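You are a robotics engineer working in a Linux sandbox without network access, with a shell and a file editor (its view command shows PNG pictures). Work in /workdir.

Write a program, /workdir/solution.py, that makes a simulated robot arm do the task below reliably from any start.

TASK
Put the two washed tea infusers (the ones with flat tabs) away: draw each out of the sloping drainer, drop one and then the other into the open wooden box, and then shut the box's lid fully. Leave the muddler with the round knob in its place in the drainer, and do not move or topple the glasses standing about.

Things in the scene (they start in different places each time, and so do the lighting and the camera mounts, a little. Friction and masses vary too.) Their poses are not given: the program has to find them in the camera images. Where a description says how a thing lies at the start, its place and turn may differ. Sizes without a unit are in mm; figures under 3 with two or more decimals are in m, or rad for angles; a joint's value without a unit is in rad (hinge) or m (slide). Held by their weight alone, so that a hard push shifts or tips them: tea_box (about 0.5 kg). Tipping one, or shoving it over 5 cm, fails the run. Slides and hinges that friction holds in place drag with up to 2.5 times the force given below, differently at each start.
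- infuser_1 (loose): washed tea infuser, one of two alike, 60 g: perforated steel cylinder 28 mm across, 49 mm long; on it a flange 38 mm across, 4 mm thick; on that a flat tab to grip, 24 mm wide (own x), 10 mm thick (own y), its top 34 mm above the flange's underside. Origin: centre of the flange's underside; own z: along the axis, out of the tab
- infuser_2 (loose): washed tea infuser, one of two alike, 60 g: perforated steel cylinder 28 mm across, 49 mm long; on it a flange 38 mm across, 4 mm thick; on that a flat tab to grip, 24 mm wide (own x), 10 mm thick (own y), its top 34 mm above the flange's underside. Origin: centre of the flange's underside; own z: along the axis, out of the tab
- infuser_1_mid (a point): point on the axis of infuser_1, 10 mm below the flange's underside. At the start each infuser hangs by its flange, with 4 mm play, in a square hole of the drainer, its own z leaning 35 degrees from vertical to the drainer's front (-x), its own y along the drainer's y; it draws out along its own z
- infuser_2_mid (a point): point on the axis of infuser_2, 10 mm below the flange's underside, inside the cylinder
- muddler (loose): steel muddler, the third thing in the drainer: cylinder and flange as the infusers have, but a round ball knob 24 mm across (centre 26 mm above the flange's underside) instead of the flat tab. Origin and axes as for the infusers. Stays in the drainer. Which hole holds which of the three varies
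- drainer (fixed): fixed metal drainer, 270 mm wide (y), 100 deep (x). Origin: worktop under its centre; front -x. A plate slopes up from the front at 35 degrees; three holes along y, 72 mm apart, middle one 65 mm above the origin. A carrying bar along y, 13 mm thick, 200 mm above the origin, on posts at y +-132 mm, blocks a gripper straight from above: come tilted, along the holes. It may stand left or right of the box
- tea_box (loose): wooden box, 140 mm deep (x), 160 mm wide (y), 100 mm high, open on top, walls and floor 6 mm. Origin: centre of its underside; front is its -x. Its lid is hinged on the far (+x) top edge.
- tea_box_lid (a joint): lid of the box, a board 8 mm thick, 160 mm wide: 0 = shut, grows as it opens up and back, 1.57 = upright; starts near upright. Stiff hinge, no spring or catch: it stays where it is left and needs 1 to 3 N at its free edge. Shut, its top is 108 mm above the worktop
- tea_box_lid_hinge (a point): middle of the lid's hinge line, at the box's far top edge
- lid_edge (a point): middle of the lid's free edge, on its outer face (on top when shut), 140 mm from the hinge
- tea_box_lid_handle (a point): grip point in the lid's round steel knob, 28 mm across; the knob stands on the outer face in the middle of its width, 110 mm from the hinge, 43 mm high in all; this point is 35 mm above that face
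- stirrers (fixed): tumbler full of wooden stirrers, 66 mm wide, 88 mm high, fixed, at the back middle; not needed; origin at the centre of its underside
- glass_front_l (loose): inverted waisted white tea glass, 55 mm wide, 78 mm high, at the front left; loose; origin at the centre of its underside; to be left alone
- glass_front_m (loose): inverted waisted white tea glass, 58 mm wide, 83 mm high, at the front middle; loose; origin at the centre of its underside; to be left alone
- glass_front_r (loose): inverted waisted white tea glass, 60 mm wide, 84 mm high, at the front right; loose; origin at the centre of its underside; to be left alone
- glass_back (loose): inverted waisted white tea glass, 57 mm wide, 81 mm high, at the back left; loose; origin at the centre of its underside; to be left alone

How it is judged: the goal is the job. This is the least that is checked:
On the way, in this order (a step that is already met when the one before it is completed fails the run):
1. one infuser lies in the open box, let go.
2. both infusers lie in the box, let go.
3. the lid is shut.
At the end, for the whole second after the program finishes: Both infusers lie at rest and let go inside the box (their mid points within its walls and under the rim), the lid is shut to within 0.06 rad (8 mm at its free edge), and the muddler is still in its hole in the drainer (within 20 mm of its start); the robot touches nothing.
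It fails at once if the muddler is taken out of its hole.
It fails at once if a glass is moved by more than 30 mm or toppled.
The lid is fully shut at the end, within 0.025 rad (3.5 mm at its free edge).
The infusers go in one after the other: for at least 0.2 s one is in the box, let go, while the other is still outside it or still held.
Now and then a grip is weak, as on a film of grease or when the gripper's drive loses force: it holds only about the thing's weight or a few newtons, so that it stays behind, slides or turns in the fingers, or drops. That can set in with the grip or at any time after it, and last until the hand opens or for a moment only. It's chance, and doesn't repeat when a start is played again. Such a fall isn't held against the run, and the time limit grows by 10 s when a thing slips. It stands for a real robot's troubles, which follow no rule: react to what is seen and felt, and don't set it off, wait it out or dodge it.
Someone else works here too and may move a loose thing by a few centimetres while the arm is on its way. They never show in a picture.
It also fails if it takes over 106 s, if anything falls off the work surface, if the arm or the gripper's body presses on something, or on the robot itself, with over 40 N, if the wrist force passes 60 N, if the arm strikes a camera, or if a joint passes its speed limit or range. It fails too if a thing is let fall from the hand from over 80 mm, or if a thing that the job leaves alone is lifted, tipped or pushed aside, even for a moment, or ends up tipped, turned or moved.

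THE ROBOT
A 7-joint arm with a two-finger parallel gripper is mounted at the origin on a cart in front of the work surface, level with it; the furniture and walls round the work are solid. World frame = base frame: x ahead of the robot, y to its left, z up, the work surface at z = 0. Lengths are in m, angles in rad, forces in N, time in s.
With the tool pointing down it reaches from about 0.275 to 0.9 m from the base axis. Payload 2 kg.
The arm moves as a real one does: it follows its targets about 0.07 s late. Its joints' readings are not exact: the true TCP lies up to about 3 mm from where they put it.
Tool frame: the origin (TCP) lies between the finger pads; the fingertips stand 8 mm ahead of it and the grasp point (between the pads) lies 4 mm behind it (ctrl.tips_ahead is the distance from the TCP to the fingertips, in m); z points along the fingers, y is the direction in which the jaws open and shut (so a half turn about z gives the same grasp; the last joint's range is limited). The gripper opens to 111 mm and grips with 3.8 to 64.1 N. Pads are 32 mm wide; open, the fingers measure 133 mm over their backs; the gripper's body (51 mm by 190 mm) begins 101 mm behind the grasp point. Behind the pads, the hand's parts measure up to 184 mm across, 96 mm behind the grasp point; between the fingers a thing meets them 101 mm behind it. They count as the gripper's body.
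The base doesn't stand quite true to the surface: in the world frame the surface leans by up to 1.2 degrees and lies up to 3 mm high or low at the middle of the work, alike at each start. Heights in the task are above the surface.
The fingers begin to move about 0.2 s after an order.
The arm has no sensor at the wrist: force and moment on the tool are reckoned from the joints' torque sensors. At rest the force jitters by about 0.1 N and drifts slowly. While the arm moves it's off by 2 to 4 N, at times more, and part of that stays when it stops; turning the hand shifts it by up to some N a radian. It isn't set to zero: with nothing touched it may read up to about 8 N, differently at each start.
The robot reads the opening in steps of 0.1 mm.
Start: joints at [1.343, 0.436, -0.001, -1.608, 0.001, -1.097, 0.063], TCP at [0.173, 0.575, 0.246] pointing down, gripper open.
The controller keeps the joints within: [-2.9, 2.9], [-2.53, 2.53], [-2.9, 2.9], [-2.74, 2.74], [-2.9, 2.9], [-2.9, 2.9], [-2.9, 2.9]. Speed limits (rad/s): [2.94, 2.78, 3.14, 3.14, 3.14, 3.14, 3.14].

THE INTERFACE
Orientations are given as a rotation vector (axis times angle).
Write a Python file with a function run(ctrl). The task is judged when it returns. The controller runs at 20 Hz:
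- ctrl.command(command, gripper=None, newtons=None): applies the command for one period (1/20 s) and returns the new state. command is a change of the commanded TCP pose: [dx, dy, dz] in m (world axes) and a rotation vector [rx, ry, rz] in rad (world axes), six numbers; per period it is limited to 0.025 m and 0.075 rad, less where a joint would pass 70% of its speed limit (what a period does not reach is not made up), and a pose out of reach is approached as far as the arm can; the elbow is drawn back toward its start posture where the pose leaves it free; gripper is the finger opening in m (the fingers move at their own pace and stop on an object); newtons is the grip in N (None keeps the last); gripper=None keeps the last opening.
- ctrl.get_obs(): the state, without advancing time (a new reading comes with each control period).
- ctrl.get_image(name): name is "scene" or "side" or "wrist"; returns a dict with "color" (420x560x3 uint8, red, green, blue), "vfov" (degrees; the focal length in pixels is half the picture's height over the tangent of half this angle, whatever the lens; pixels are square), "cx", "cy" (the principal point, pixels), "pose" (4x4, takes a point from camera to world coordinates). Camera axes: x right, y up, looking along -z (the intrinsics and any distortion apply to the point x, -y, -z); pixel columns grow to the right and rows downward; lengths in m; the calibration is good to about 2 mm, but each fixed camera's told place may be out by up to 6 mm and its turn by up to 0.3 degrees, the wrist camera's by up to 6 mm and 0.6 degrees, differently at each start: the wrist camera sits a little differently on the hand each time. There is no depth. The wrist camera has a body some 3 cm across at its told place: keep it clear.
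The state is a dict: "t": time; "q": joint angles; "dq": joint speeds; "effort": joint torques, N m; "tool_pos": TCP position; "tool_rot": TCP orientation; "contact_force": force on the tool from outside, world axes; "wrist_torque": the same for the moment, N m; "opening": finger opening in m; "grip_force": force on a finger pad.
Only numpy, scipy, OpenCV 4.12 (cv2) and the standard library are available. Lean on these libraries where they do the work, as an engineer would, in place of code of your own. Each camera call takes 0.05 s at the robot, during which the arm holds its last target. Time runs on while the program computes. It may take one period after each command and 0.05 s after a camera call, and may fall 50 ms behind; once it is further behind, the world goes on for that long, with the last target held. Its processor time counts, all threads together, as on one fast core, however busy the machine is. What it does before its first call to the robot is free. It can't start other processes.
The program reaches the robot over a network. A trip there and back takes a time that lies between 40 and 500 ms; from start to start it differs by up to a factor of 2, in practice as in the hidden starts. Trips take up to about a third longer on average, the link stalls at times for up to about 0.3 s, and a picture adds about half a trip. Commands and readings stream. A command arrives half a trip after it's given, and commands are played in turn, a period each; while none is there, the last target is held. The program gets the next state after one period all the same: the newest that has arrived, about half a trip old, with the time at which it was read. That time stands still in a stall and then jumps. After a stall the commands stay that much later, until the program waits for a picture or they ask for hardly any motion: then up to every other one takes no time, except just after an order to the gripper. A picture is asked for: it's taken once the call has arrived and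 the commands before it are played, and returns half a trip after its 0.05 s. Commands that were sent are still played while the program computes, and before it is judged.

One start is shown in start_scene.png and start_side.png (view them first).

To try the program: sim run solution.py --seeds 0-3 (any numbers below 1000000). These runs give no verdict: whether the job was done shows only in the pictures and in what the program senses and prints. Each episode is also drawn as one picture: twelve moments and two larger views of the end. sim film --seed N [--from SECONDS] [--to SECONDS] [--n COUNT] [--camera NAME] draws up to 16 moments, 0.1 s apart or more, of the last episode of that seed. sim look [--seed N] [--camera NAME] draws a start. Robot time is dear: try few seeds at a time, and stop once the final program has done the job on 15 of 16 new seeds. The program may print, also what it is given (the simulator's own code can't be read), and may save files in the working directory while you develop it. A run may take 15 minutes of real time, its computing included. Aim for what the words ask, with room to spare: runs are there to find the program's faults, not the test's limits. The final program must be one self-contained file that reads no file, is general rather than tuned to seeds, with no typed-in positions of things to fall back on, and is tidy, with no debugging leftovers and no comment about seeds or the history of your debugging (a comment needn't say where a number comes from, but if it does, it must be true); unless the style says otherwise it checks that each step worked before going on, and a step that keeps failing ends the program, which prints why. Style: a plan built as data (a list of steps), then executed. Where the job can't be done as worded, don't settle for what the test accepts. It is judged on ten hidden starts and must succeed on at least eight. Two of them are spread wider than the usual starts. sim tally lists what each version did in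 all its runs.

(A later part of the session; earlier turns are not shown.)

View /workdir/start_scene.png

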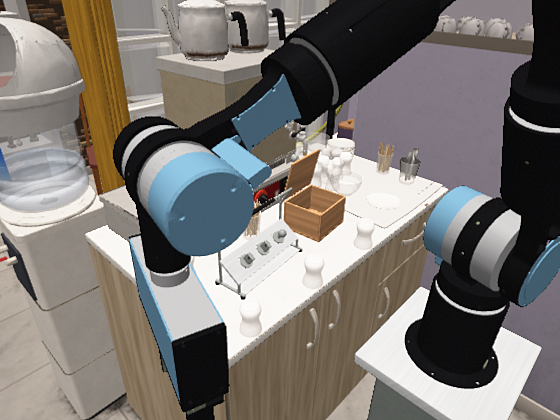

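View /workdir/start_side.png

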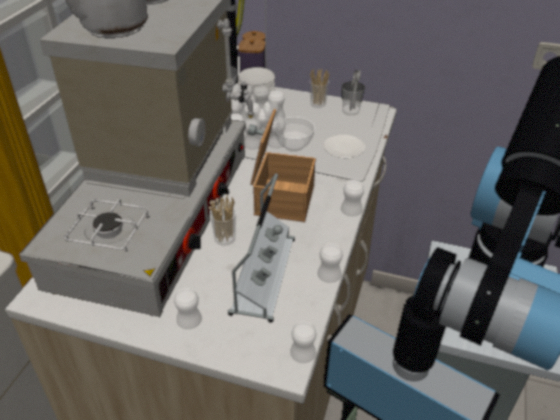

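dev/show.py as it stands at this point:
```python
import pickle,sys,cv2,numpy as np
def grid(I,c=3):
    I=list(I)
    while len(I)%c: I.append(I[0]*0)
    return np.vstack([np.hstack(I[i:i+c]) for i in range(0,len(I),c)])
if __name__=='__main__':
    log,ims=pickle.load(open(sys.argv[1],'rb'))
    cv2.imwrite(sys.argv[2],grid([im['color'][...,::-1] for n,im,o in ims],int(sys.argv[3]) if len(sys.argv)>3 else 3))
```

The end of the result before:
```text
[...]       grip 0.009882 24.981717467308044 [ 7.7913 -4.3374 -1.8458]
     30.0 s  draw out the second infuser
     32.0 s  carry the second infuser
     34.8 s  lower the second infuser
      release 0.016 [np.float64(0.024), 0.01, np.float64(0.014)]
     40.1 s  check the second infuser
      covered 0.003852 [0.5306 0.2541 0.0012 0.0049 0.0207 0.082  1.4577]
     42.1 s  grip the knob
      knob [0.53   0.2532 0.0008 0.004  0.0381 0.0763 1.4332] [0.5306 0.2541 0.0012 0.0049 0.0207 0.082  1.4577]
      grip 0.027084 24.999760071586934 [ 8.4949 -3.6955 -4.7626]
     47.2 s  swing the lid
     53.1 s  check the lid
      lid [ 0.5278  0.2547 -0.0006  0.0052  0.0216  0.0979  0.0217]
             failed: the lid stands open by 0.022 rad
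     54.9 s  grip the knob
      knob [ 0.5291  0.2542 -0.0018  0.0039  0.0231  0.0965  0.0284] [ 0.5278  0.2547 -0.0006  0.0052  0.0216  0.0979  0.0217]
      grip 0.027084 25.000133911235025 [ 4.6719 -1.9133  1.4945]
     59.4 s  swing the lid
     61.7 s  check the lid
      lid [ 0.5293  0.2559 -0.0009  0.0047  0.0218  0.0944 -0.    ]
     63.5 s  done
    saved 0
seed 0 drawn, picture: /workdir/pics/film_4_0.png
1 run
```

View /workdir/pics/film_4_0.png

```bash
cd /workdir; python3 dev/show.py data/r0.pkl data/m0.png 4; cat > dev/plot.py <<'E'
import pickle,sys,numpy as np
np.set_printoptions(precision=3,suppress=True,linewidth=200)
log,ims=pickle.load(open(sys.argv[1],'rb'));a,b,k=map(float,sys.argv[2:5])
for o in [o for o in log if a<=o['t']<=b][::int(k)]: print('%.2f'%o['t'],np.round(o['tool_pos']*1e3,1),np.round(o['contact_force'],1),'%.1f %.1f'%(o['opening']*1e3,o['grip_force']),np.round(o['q'],2))
E
python3 dev/plot.py data/r0.pkl 7 21 5;python3 dev/plot.py data/r0.pkl 46 53 3; python3 dev/plot.py data/r0.pkl 58 62 3
```

View /workdir/data/m0.png

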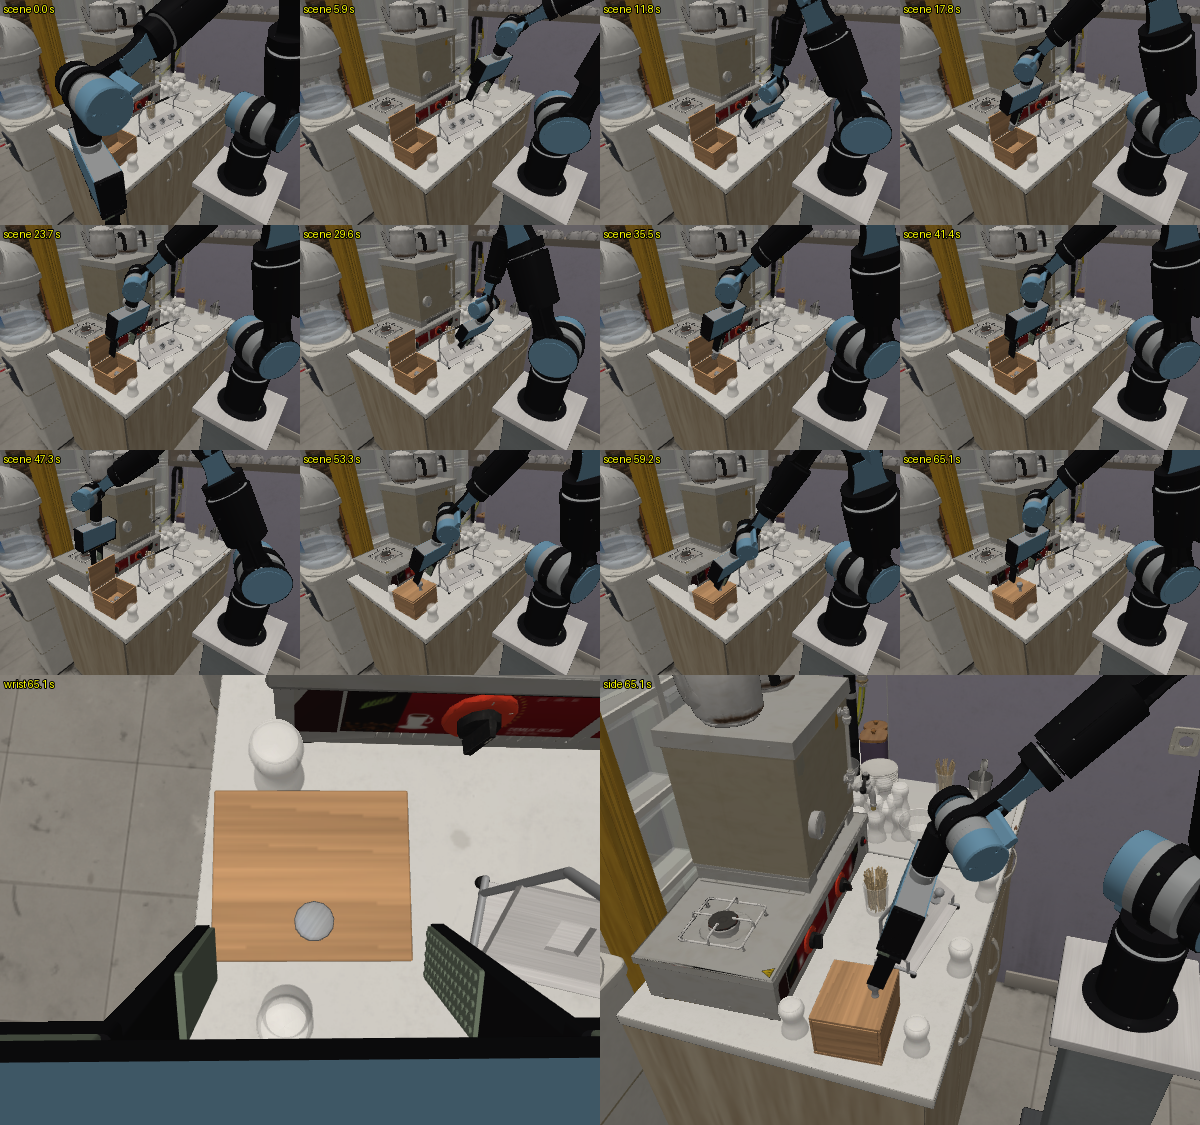

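```text
7.04 [391.4 -39.4 175.1] [ 7.1 -3.5 -1.9] 111.0 0.0 [ 0.4   0.07 -0.35 -2.52 -0.37 -0.14  0.55]
7.30 [391.4 -39.5 174.9] [ 7.2 -3.5 -1.9] 111.0 0.0 [ 0.42  0.07 -0.36 -2.51 -0.36 -0.14  0.54]
8.02 [391.4 -39.4 174.8] [ 7.4 -3.5 -1.8] 111.0 0.0 [ 0.44  0.08 -0.38 -2.51 -0.34 -0.14  0.52]
8.21 [391.4 -39.4 174.8] [ 7.3 -3.4 -1.7] 111.0 0.0 [ 0.44  0.08 -0.38 -2.51 -0.34 -0.14  0.52]
8.50 [403.8 -31.1 167.7] [ 7.2 -4.7 -0.8] 70.2 0.0 [ 0.54  0.14 -0.47 -2.5  -0.38 -0.07  0.6 ]
8.77 [435.4  -0.  136.3] [ 7.7 -4.3 -2.1] 40.1 0.0 [ 0.69  0.35 -0.55 -2.48 -0.27  0.1   0.62]
9.00 [457.4  17.4 115.8] [ 7.  -4.8 -1.3] 40.0 0.0 [ 0.72  0.46 -0.54 -2.45 -0.16  0.18  0.6 ]
9.24 [460.5  19.9 116.7] [ 6.2 -5.3 -1.1] 40.0 0.0 [ 0.71  0.45 -0.52 -2.44 -0.11  0.18  0.55]
9.45 [460.8  19.8 117.2] [ 6.5 -5.1 -1.1] 40.0 0.0 [ 0.7   0.44 -0.51 -2.44 -0.07  0.17  0.51]
9.73 [460.4  19.9 116.3] [ 6.7 -5.4 -1.1] 40.0 0.0 [ 0.69  0.44 -0.5  -2.44 -0.03  0.16  0.47]
10.01 [463.8  20.4 112.7] [ 6.  -5.8 -0.3] 40.0 0.0 [ 0.66  0.44 -0.47 -2.43  0.    0.17  0.43]
10.27 [471.3  17.9  98.7] [ 7.3 -5.2 -1. ] 40.0 0.0 [ 0.61  0.48 -0.42 -2.43  0.03  0.2   0.4 ]
10.51 [479.1  17.4  87.6] [ 7.1 -3.9 -0.9] 40.0 0.0 [ 0.56  0.5  -0.38 -2.42  0.05  0.23  0.37]
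10.77 [484.8  16.3  77.9] [ 7.3 -4.3 -0.7] 40.0 0.0 [ 0.53  0.52 -0.35 -2.41  0.07  0.25  0.34]
11.00 [485.5  16.9  77.9] [ 7.4 -4.2 -0.9] 40.0 0.0 [ 0.52  0.52 -0.34 -2.41  0.09  0.25  0.32]
11.27 [485.5  17.   78.2] [ 6.7 -4.9 -0.6] 11.1 0.5 [ 0.51  0.52 -0.33 -2.41  0.11  0.24  0.29]
11.51 [485.5  16.8  78.1] [ 7.2 -4.3 -1.4] 9.9 25.0 [ 0.5   0.51 -0.32 -2.41  0.13  0.24  0.27]
11.76 [485.5  16.8  78.1] [ 7.3 -4.2 -1.5] 9.9 25.0 [ 0.5   0.51 -0.32 -2.41  0.15  0.24  0.25]
12.01 [485.1  16.7  78.6] [ 8.3 -5.  -1.9] 9.9 25.0 [ 0.49  0.51 -0.31 -2.41  0.16  0.23  0.24]
12.25 [479.   17.5  88. ] [ 7.3 -4.  -2.4] 9.9 25.0 [ 0.52  0.48 -0.33 -2.41  0.19  0.21  0.22]
12.50 [469.8  19.3 101.8] [ 8.9 -4.1 -2. ] 9.9 25.0 [ 0.57  0.44 -0.37 -2.42  0.21  0.17  0.2 ]
12.72 [461.4  20.1 114. ] [10.4 -4.3 -1.5] 9.9 25.0 [ 0.62  0.41 -0.42 -2.42  0.23  0.13  0.19]
13.01 [451.3  21.6 126.4] [ 8.3 -4.9 -1.7] 9.9 25.0 [ 0.7   0.38 -0.49 -2.41  0.25  0.09  0.18]
13.25 [450.7  21.3 128. ] [ 8.2 -4.7 -3. ] 9.9 25.0 [ 0.71  0.38 -0.5  -2.41  0.26  0.08  0.17]
13.52 [444.3  18.  161.3] [ 6.5 -3.9 -2.2] 9.9 25.0 [ 0.89  0.34 -0.69 -2.37  0.27 -0.04  0.19]
13.74 [438.8  23.5 198.9] [ 8.2 -5.  -1.6] 9.9 25.0 [ 1.14  0.32 -0.9  -2.32  0.23 -0.15  0.24]
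14.01 [437.3  24.9 202.8] [ 7.2 -5.  -2.3] 9.9 25.0 [ 1.17  0.31 -0.93 -2.31  0.21 -0.17  0.27]
14.26 [444.7  70.1 205.8] [ 6.9 -4.5 -2.2] 9.9 25.0 [ 1.22  0.34 -0.9  -2.25  0.2  -0.26  0.33]
14.52 [455.5 146.3 209.8] [ 7.4 -4.1 -2.5] 9.9 25.0 [ 1.24  0.37 -0.82 -2.14  0.18 -0.39  0.37]
14.77 [465.8 216.4 213.9] [ 8.  -2.4 -2.9] 9.9 25.0 [ 1.2   0.39 -0.7  -2.02  0.17 -0.51  0.39]
14.97 [471.4 248.3 215. ] [ 8.2 -2.1 -3.3] 9.9 25.0 [ 1.17  0.4  -0.63 -1.96  0.16 -0.56  0.4 ]
15.27 [469.6 248.5 215.7] [ 7.5 -3.4 -3.2] 9.9 25.0 [ 1.15  0.39 -0.61 -1.97  0.13 -0.57  0.43]
16.02 [469.9 249.4 215.8] [ 7.9 -3.5 -3.4] 9.9 25.0 [ 1.13  0.38 -0.57 -1.98  0.1  -0.56  0.46]
16.28 [475.9 249.6 214.9] [ 5.8 -2.3 -2.5] 9.9 25.0 [ 1.11  0.38 -0.56 -1.98  0.09 -0.55  0.46]
16.53 [514.9 241.7 203.6] [ 8.1 -2.4 -2.9] 9.9 25.0 [ 1.02  0.42 -0.52 -1.97  0.09 -0.46  0.42]
16.76 [535.1 235.1 195.8] [ 7.1 -2.3 -3.7] 9.9 25.0 [ 0.97  0.44 -0.49 -1.97  0.08 -0.42  0.41]
17.01 [534.5 240.  198.5] [ 7.6 -3.6 -3.3] 9.9 25.0 [ 0.97  0.43 -0.48 -1.97  0.06 -0.42  0.43]
17.74 [534.8 238.3 197.7] [ 7.3 -3.6 -3.5] 9.9 25.0 [ 0.95  0.42 -0.46 -1.97  0.04 -0.42  0.45]
18.00 [535.  238.5 196.8] [ 7.5 -3.5 -2.6] 9.9 25.0 [ 0.95  0.42 -0.46 -1.98  0.03 -0.41  0.45]
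18.23 [535.  238.4 181.5] [ 7.1 -3.6 -2.8] 9.9 25.0 [ 0.93  0.44 -0.43 -2.    0.03 -0.37  0.46]
18.48 [534.7 237.1 154.6] [ 8.1 -3.6 -1.9] 9.9 25.0 [ 0.91  0.48 -0.41 -2.02  0.04 -0.31  0.46]
18.75 [535.6 237.8 136.9] [ 7.1 -2.9 -2.2] 9.9 25.0 [ 0.89  0.51 -0.39 -2.04  0.04 -0.26  0.46]
18.97 [534.6 236.8 114. ] [ 8.4 -3.7 -2.6] 9.9 25.0 [ 0.87  0.54 -0.37 -2.06  0.05 -0.21  0.46]
19.25 [534.6 236.2  87.8] [ 7.9 -2.  -2.7] 9.9 25.0 [ 0.85  0.59 -0.35 -2.07  0.06 -0.15  0.46]
19.48 [534.5 235.8  81.1] [ 7.2 -2.8 -3.4] 9.9 25.0 [ 0.85  0.6  -0.34 -2.08  0.06 -0.14  0.45]
19.74 [534.7 236.2  81.9] [ 7.5 -2.6 -2.2] 12.0 0.0 [ 0.85  0.6  -0.34 -2.08  0.07 -0.14  0.45]
20.00 [534.5 236.5  82. ] [ 7.5 -2.5 -2.3] 43.7 0.0 [ 0.85  0.6  -0.34 -2.08  0.07 -0.14  0.45]
20.23 [534.9 236.5  82.3] [ 7.5 -2.4 -2.4] 44.0 0.0 [ 0.85  0.6  -0.34 -2.08  0.07 -0.14  0.45]
20.50 [534.9 236.4  82.4] [ 7.8 -2.4 -2.5] 44.0 0.0 [ 0.85  0.6  -0.34 -2.08  0.07 -0.14  0.45]
20.75 [533.6 234.8  98.6] [ 7.4 -2.5 -2.9] 44.0 0.0 [ 0.86  0.57 -0.36 -2.07  0.06 -0.18  0.45]
21.00 [534.9 236.5 149.4] [ 7.3 -2.5 -2.2] 44.0 0.0 [ 0.9   0.49 -0.4  -2.03  0.04 -0.3   0.46]
46.04 [632.1 260.6 227.2] [ 7.9 -2.4 -3.4] 70.0 0.0 [ 0.55  0.51 -0.09 -1.57 -0.03 -0.88  0.4 ]
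46.21 [634.  260.7 216.3] [ 7.7 -3.1 -3.3] 70.0 0.0 [ 0.54  0.53 -0.09 -1.58 -0.03 -0.86  0.4 ]
46.36 [634.9 260.6 210. ] [ 7.5 -2.7 -3.7] 70.0 0.0 [ 0.54  0.53 -0.09 -1.58 -0.03 -0.85  0.4 ]
46.52 [635.3 260.8 209.3] [ 7.4 -3.  -3.7] 70.0 0.0 [ 0.54  0.53 -0.08 -1.58 -0.03 -0.85  0.41]
46.67 [635.3 260.9 209.5] [ 7.3 -3.1 -3.4] 70.0 0.0 [ 0.53  0.53 -0.08 -1.58 -0.03 -0.85  0.41]
46.82 [635.3 260.9 210. ] [ 7.6 -3.1 -3.6] 52.1 0.0 [ 0.53  0.53 -0.08 -1.59 -0.04 -0.85  0.41]
46.96 [635.4 260.7 210.1] [ 8.8 -4.  -4.7] 27.1 25.0 [ 0.53  0.53 -0.08 -1.59 -0.04 -0.85  0.41]
47.10 [635.4 260.7 210.1] [ 8.2 -3.6 -4.4] 27.1 25.0 [ 0.53  0.53 -0.08 -1.59 -0.04 -0.85  0.41]
47.27 [635.4 260.7 210.1] [ 8.6 -3.9 -4.8] 27.1 25.0 [ 0.53  0.53 -0.07 -1.59 -0.04 -0.85  0.41]
47.42 [635.4 260.8 210.1] [ 8.7 -3.8 -4.9] 27.1 25.0 [ 0.53  0.53 -0.07 -1.59 -0.04 -0.85  0.41]
47.58 [635.3 260.8 210.1] [ 8.4 -3.5 -4.1] 27.1 25.0 [ 0.53  0.53 -0.07 -1.59 -0.04 -0.85  0.41]
47.71 [635.3 260.7 210.1] [ 9.9 -3.4 -3.4] 27.1 25.0 [ 0.53  0.52 -0.07 -1.6  -0.05 -0.82  0.42]
47.88 [629.1 259.5 211.5] [10.4 -2.5 -2.4] 27.1 25.0 [ 0.57  0.5  -0.1  -1.67 -0.07 -0.74  0.45]
48.02 [621.7 259.5 214. ] [11.2 -2.9 -2.8] 27.1 25.0 [ 0.62  0.47 -0.14 -1.73 -0.1  -0.66  0.49]
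48.17 [614.8 259.1 215.2] [ 9.1 -3.7 -2.6] 27.1 25.0 [ 0.67  0.45 -0.18 -1.8  -0.13 -0.56  0.54]
48.32 [608.  258.5 215.7] [ 8.9 -4.  -1.6] 27.1 25.0 [ 0.74  0.44 -0.25 -1.86 -0.17 -0.47  0.6 ]
48.45 [601.8 257.9 216.3] [10.1 -2.9 -1.6] 27.1 25.0 [ 0.82  0.44 -0.32 -1.91 -0.21 -0.38  0.66]
48.58 [595.8 257.6 217.2] [ 9.  -2.9 -0.9] 27.1 25.0 [ 0.91  0.45 -0.41 -1.96 -0.25 -0.29  0.73]
48.77 [587.1 257.1 216.3] [ 9.7 -2.2 -0.6] 27.1 25.0 [ 1.06  0.49 -0.56 -2.02 -0.27 -0.16  0.8 ]
48.91 [580.4 257.1 214.9] [ 8.9 -2.6  0. ] 27.1 25.0 [ 1.17  0.54 -0.68 -2.06 -0.24 -0.06  0.83]
49.07 [573.1 257.1 211.5] [ 6.1 -9.6 20.8] 27.4 10.0 [ 1.24  0.58 -0.74 -2.08 -0.21 -0.01  0.83]
49.22 [567.4 256.6 210.6] [ 9.  -3.2  2.9] 27.4 10.0 [ 1.23  0.56 -0.72 -2.09 -0.19 -0.03  0.81]
49.37 [561.5 256.1 208.9] [ 7.7 -3.2  9.6] 27.4 10.0 [ 1.22  0.55 -0.71 -2.09 -0.17 -0.05  0.79]
49.52 [556.  255.7 206.8] [ 5.  -4.  14.6] 27.4 10.0 [ 1.22  0.54 -0.7  -2.09 -0.16 -0.07  0.77]
49.67 [550.  255.2 204. ] [ 3.1 -4.6 17.3] 27.4 10.0 [ 1.22  0.53 -0.69 -2.09 -0.15 -0.08  0.76]
49.83 [543.3 254.7 200.1] [ 1.9 -4.2 18.3] 27.4 10.0 [ 1.21  0.52 -0.67 -2.1  -0.14 -0.1   0.74]
49.98 [536.8 254.2 195.5] [ 1.6 -4.4 15.9] 27.4 10.0 [ 1.21  0.51 -0.66 -2.1  -0.13 -0.11  0.73]
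50.12 [530.7 253.6 190.7] [ 2.2 -3.4 13. ] 27.4 10.0 [ 1.2   0.51 -0.65 -2.1  -0.12 -0.13  0.72]
50.25 [525.9 253.2 186.6] [ 1.8 -2.6 12. ] 27.4 10.0 [ 1.19  0.5  -0.63 -2.11 -0.11 -0.14  0.72]
50.42 [519.4 252.3 180.3] [ 7.5 -2.   4.5] 27.4 10.0 [ 1.18  0.5  -0.61 -2.11 -0.1  -0.15  0.7 ]
50.56 [515.1 251.9 175.5] [ 3.7 -2.2  5.8] 27.4 10.0 [ 1.17  0.49 -0.6  -2.11 -0.09 -0.16  0.7 ]
50.73 [510.  251.4 169.3] [ 3.6 -2.9  5.5] 27.4 10.0 [ 1.15  0.49 -0.58 -2.12 -0.09 -0.17  0.69]
50.83 [507.1 251.2 165.4] [ 3.7 -2.6  5. ] 27.4 10.0 [ 1.14  0.49 -0.56 -2.12 -0.08 -0.18  0.68]
51.02 [502.6 250.7 158.6] [ 4.2 -2.4  4. ] 27.4 10.0 [ 1.12  0.49 -0.54 -2.12 -0.07 -0.19  0.67]
51.17 [499.4 250.5 153.5] [ 3.9 -3.5  3. ] 27.4 10.0 [ 1.1   0.49 -0.52 -2.12 -0.07 -0.19  0.66]
51.32 [496.3 250.2 147.4] [ 4.2 -2.2  2.8] 27.4 10.0 [ 1.08  0.49 -0.5  -2.12 -0.06 -0.2   0.65]
51.45 [494.5 250.  142.5] [ 4.4 -1.4  2. ] 27.4 10.0 [ 1.07  0.49 -0.48 -2.12 -0.05 -0.2   0.65]
51.62 [493.6 249.5 139.3] [ 6.  -0.3  2. ] 27.4 10.0 [ 1.06  0.49 -0.47 -2.12 -0.05 -0.21  0.64]
51.77 [493.5 249.6 139. ] [10.1 -2.9  0.2] 27.4 10.0 [ 1.06  0.49 -0.47 -2.12 -0.05 -0.21  0.64]
51.92 [493.4 249.6 139.1] [10.1 -2.3 -1. ] 27.4 10.0 [ 1.06  0.49 -0.48 -2.12 -0.05 -0.21  0.64]
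52.06 [493.3 249.6 139.1] [10.  -2.4 -1.3] 27.4 10.0 [ 1.06  0.49 -0.48 -2.12 -0.05 -0.21  0.64]
52.23 [492.7 249.4 138.8] [ 8.2 -2.2 -2.3] 49.8 0.0 [ 1.06  0.5  -0.48 -2.12 -0.04 -0.21  0.63]
52.36 [492.6 249.2 138.7] [ 8.  -2.4 -2.5] 68.7 0.0 [ 1.06  0.5  -0.48 -2.12 -0.04 -0.21  0.63]
52.47 [492.8 249.2 138.9] [ 8.1 -2.6 -2.4] 69.9 0.0 [ 1.06  0.5  -0.48 -2.12 -0.04 -0.21  0.63]
52.64 [493.1 249.5 139.1] [ 8.1 -2.8 -2.5] 70.0 0.0 [ 1.06  0.5  -0.48 -2.12 -0.04 -0.21  0.63]
52.80 [492.6 249.1 140. ] [ 8.8 -2.4 -3.7] 70.0 0.0 [ 1.06  0.49 -0.48 -2.12 -0.04 -0.21  0.63]
52.98 [485.4 247.3 154.5] [ 8.4 -2.6 -2.7] 70.0 0.0 [ 1.1   0.47 -0.51 -2.12 -0.05 -0.25  0.64]
58.03 [480.1 248.3 169.8] [ 7.3 -1.7 -1.4] 70.0 0.0 [ 1.17  0.44 -0.55 -2.17 -0.19 -0.19  0.79]
58.19 [484.5 248.8 159.6] [ 6.1 -2.3 -0.9] 70.0 0.0 [ 1.14  0.46 -0.54 -2.17 -0.18 -0.17  0.77]
58.34 [488.5 249.  150.1] [ 6.7 -2.5 -0.6] 70.0 0.0 [ 1.12  0.48 -0.53 -2.17 -0.17 -0.14  0.76]
58.49 [491.8 249.4 143.5] [ 7.4 -2.2 -1.2] 70.0 0.0 [ 1.11  0.5  -0.52 -2.17 -0.15 -0.13  0.75]
58.65 [492.5 250.1 142.6] [ 7.3 -2.3 -1. ] 70.0 0.0 [ 1.11  0.5  -0.52 -2.17 -0.14 -0.13  0.74]
58.79 [492.6 251.  143.1] [ 7.6 -2.1 -1.3] 70.0 0.0 [ 1.11  0.5  -0.52 -2.16 -0.13 -0.13  0.73]
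58.91 [492.8 251.1 143.6] [ 7.4 -1.6 -1.8] 68.0 0.0 [ 1.11  0.5  -0.52 -2.16 -0.13 -0.13  0.72]
59.05 [492.8 251.  143.9] [ 7.3 -1.7 -1.7] 33.9 0.0 [ 1.12  0.5  -0.52 -2.16 -0.12 -0.13  0.72]
59.24 [492.6 250.6 143.5] [ 4.5 -2.2  1.6] 27.1 25.0 [ 1.12  0.5  -0.53 -2.16 -0.11 -0.13  0.71]
59.40 [492.6 250.6 143.4] [ 4.7 -1.9  1.5] 27.1 25.0 [ 1.12  0.5  -0.53 -2.16 -0.1  -0.13  0.7 ]
59.56 [492.7 250.6 143.4] [ 4.5 -1.8  1.4] 27.1 25.0 [ 1.12  0.5  -0.53 -2.16 -0.09 -0.13  0.69]
59.68 [492.7 250.6 143.4] [ 4.9 -1.5  1.2] 27.4 10.0 [ 1.12  0.51 -0.53 -2.16 -0.09 -0.13  0.68]
59.81 [492.6 250.5 143. ] [ 5.  -0.8  1.4] 27.4 10.0 [ 1.12  0.51 -0.53 -2.16 -0.08 -0.14  0.68]
59.99 [491.8 250.6 140. ] [ 0.2 -4.2 17.4] 27.4 10.0 [ 1.07  0.49 -0.49 -2.14 -0.07 -0.18  0.65]
60.13 [492.9 250.6 139.9] [ 2.9 -1.4 11.5] 27.4 10.0 [ 1.05  0.48 -0.46 -2.13 -0.07 -0.19  0.64]
60.31 [493.  250.6 140. ] [ 9.4 -4.2  6.1] 27.4 10.0 [ 1.05  0.48 -0.46 -2.13 -0.07 -0.2   0.64]
60.43 [493.  250.6 140. ] [ 9.2 -4.6  7.1] 27.4 10.0 [ 1.05  0.49 -0.46 -2.13 -0.06 -0.2   0.64]
60.61 [493.  250.6 140. ] [ 9.3 -4.7  6.9] 27.4 10.0 [ 1.05  0.49 -0.46 -2.13 -0.06 -0.2   0.63]
60.76 [491.5 250.4 138.9] [ 8.3 -2.8 -2.3] 52.0 0.0 [ 1.05  0.49 -0.46 -2.13 -0.06 -0.2   0.63]
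60.89 [490.8 250.6 138.2] [ 8.5 -3.  -2.4] 68.8 0.0 [ 1.05  0.49 -0.47 -2.13 -0.05 -0.2   0.63]
61.05 [490.5 250.4 138.1] [ 8.9 -3.2 -2.1] 69.9 0.0 [ 1.05  0.49 -0.47 -2.13 -0.05 -0.2   0.63]
61.21 [490.3 250.3 138.1] [ 8.9 -3.3 -2.1] 70.0 0.0 [ 1.05  0.49 -0.47 -2.13 -0.05 -0.2   0.62]
61.35 [488.7 249.1 139.5] [ 9.3 -2.4 -2.1] 70.0 0.0 [ 1.06  0.49 -0.47 -2.13 -0.05 -0.21  0.62]
61.51 [481.5 247.2 154.2] [ 7.5 -2.7 -3.7] 70.0 0.0 [ 1.09  0.46 -0.5  -2.13 -0.05 -0.24  0.63]
61.65 [473.4 248.1 175.5] [ 7.8 -2.1 -2.7] 70.0 0.0 [ 1.14  0.41 -0.54 -2.13 -0.07 -0.29  0.65]
61.81 [465.3 248.7 193.9] [ 7.3 -2.1 -2.1] 70.0 0.0 [ 1.19  0.38 -0.57 -2.12 -0.09 -0.33  0.67]
61.96 [463.1 248.9 198.7] [ 8.4 -1.2 -3.1] 70.0 0.0 [ 1.2   0.37 -0.58 -2.12 -0.1  -0.34  0.68]
```

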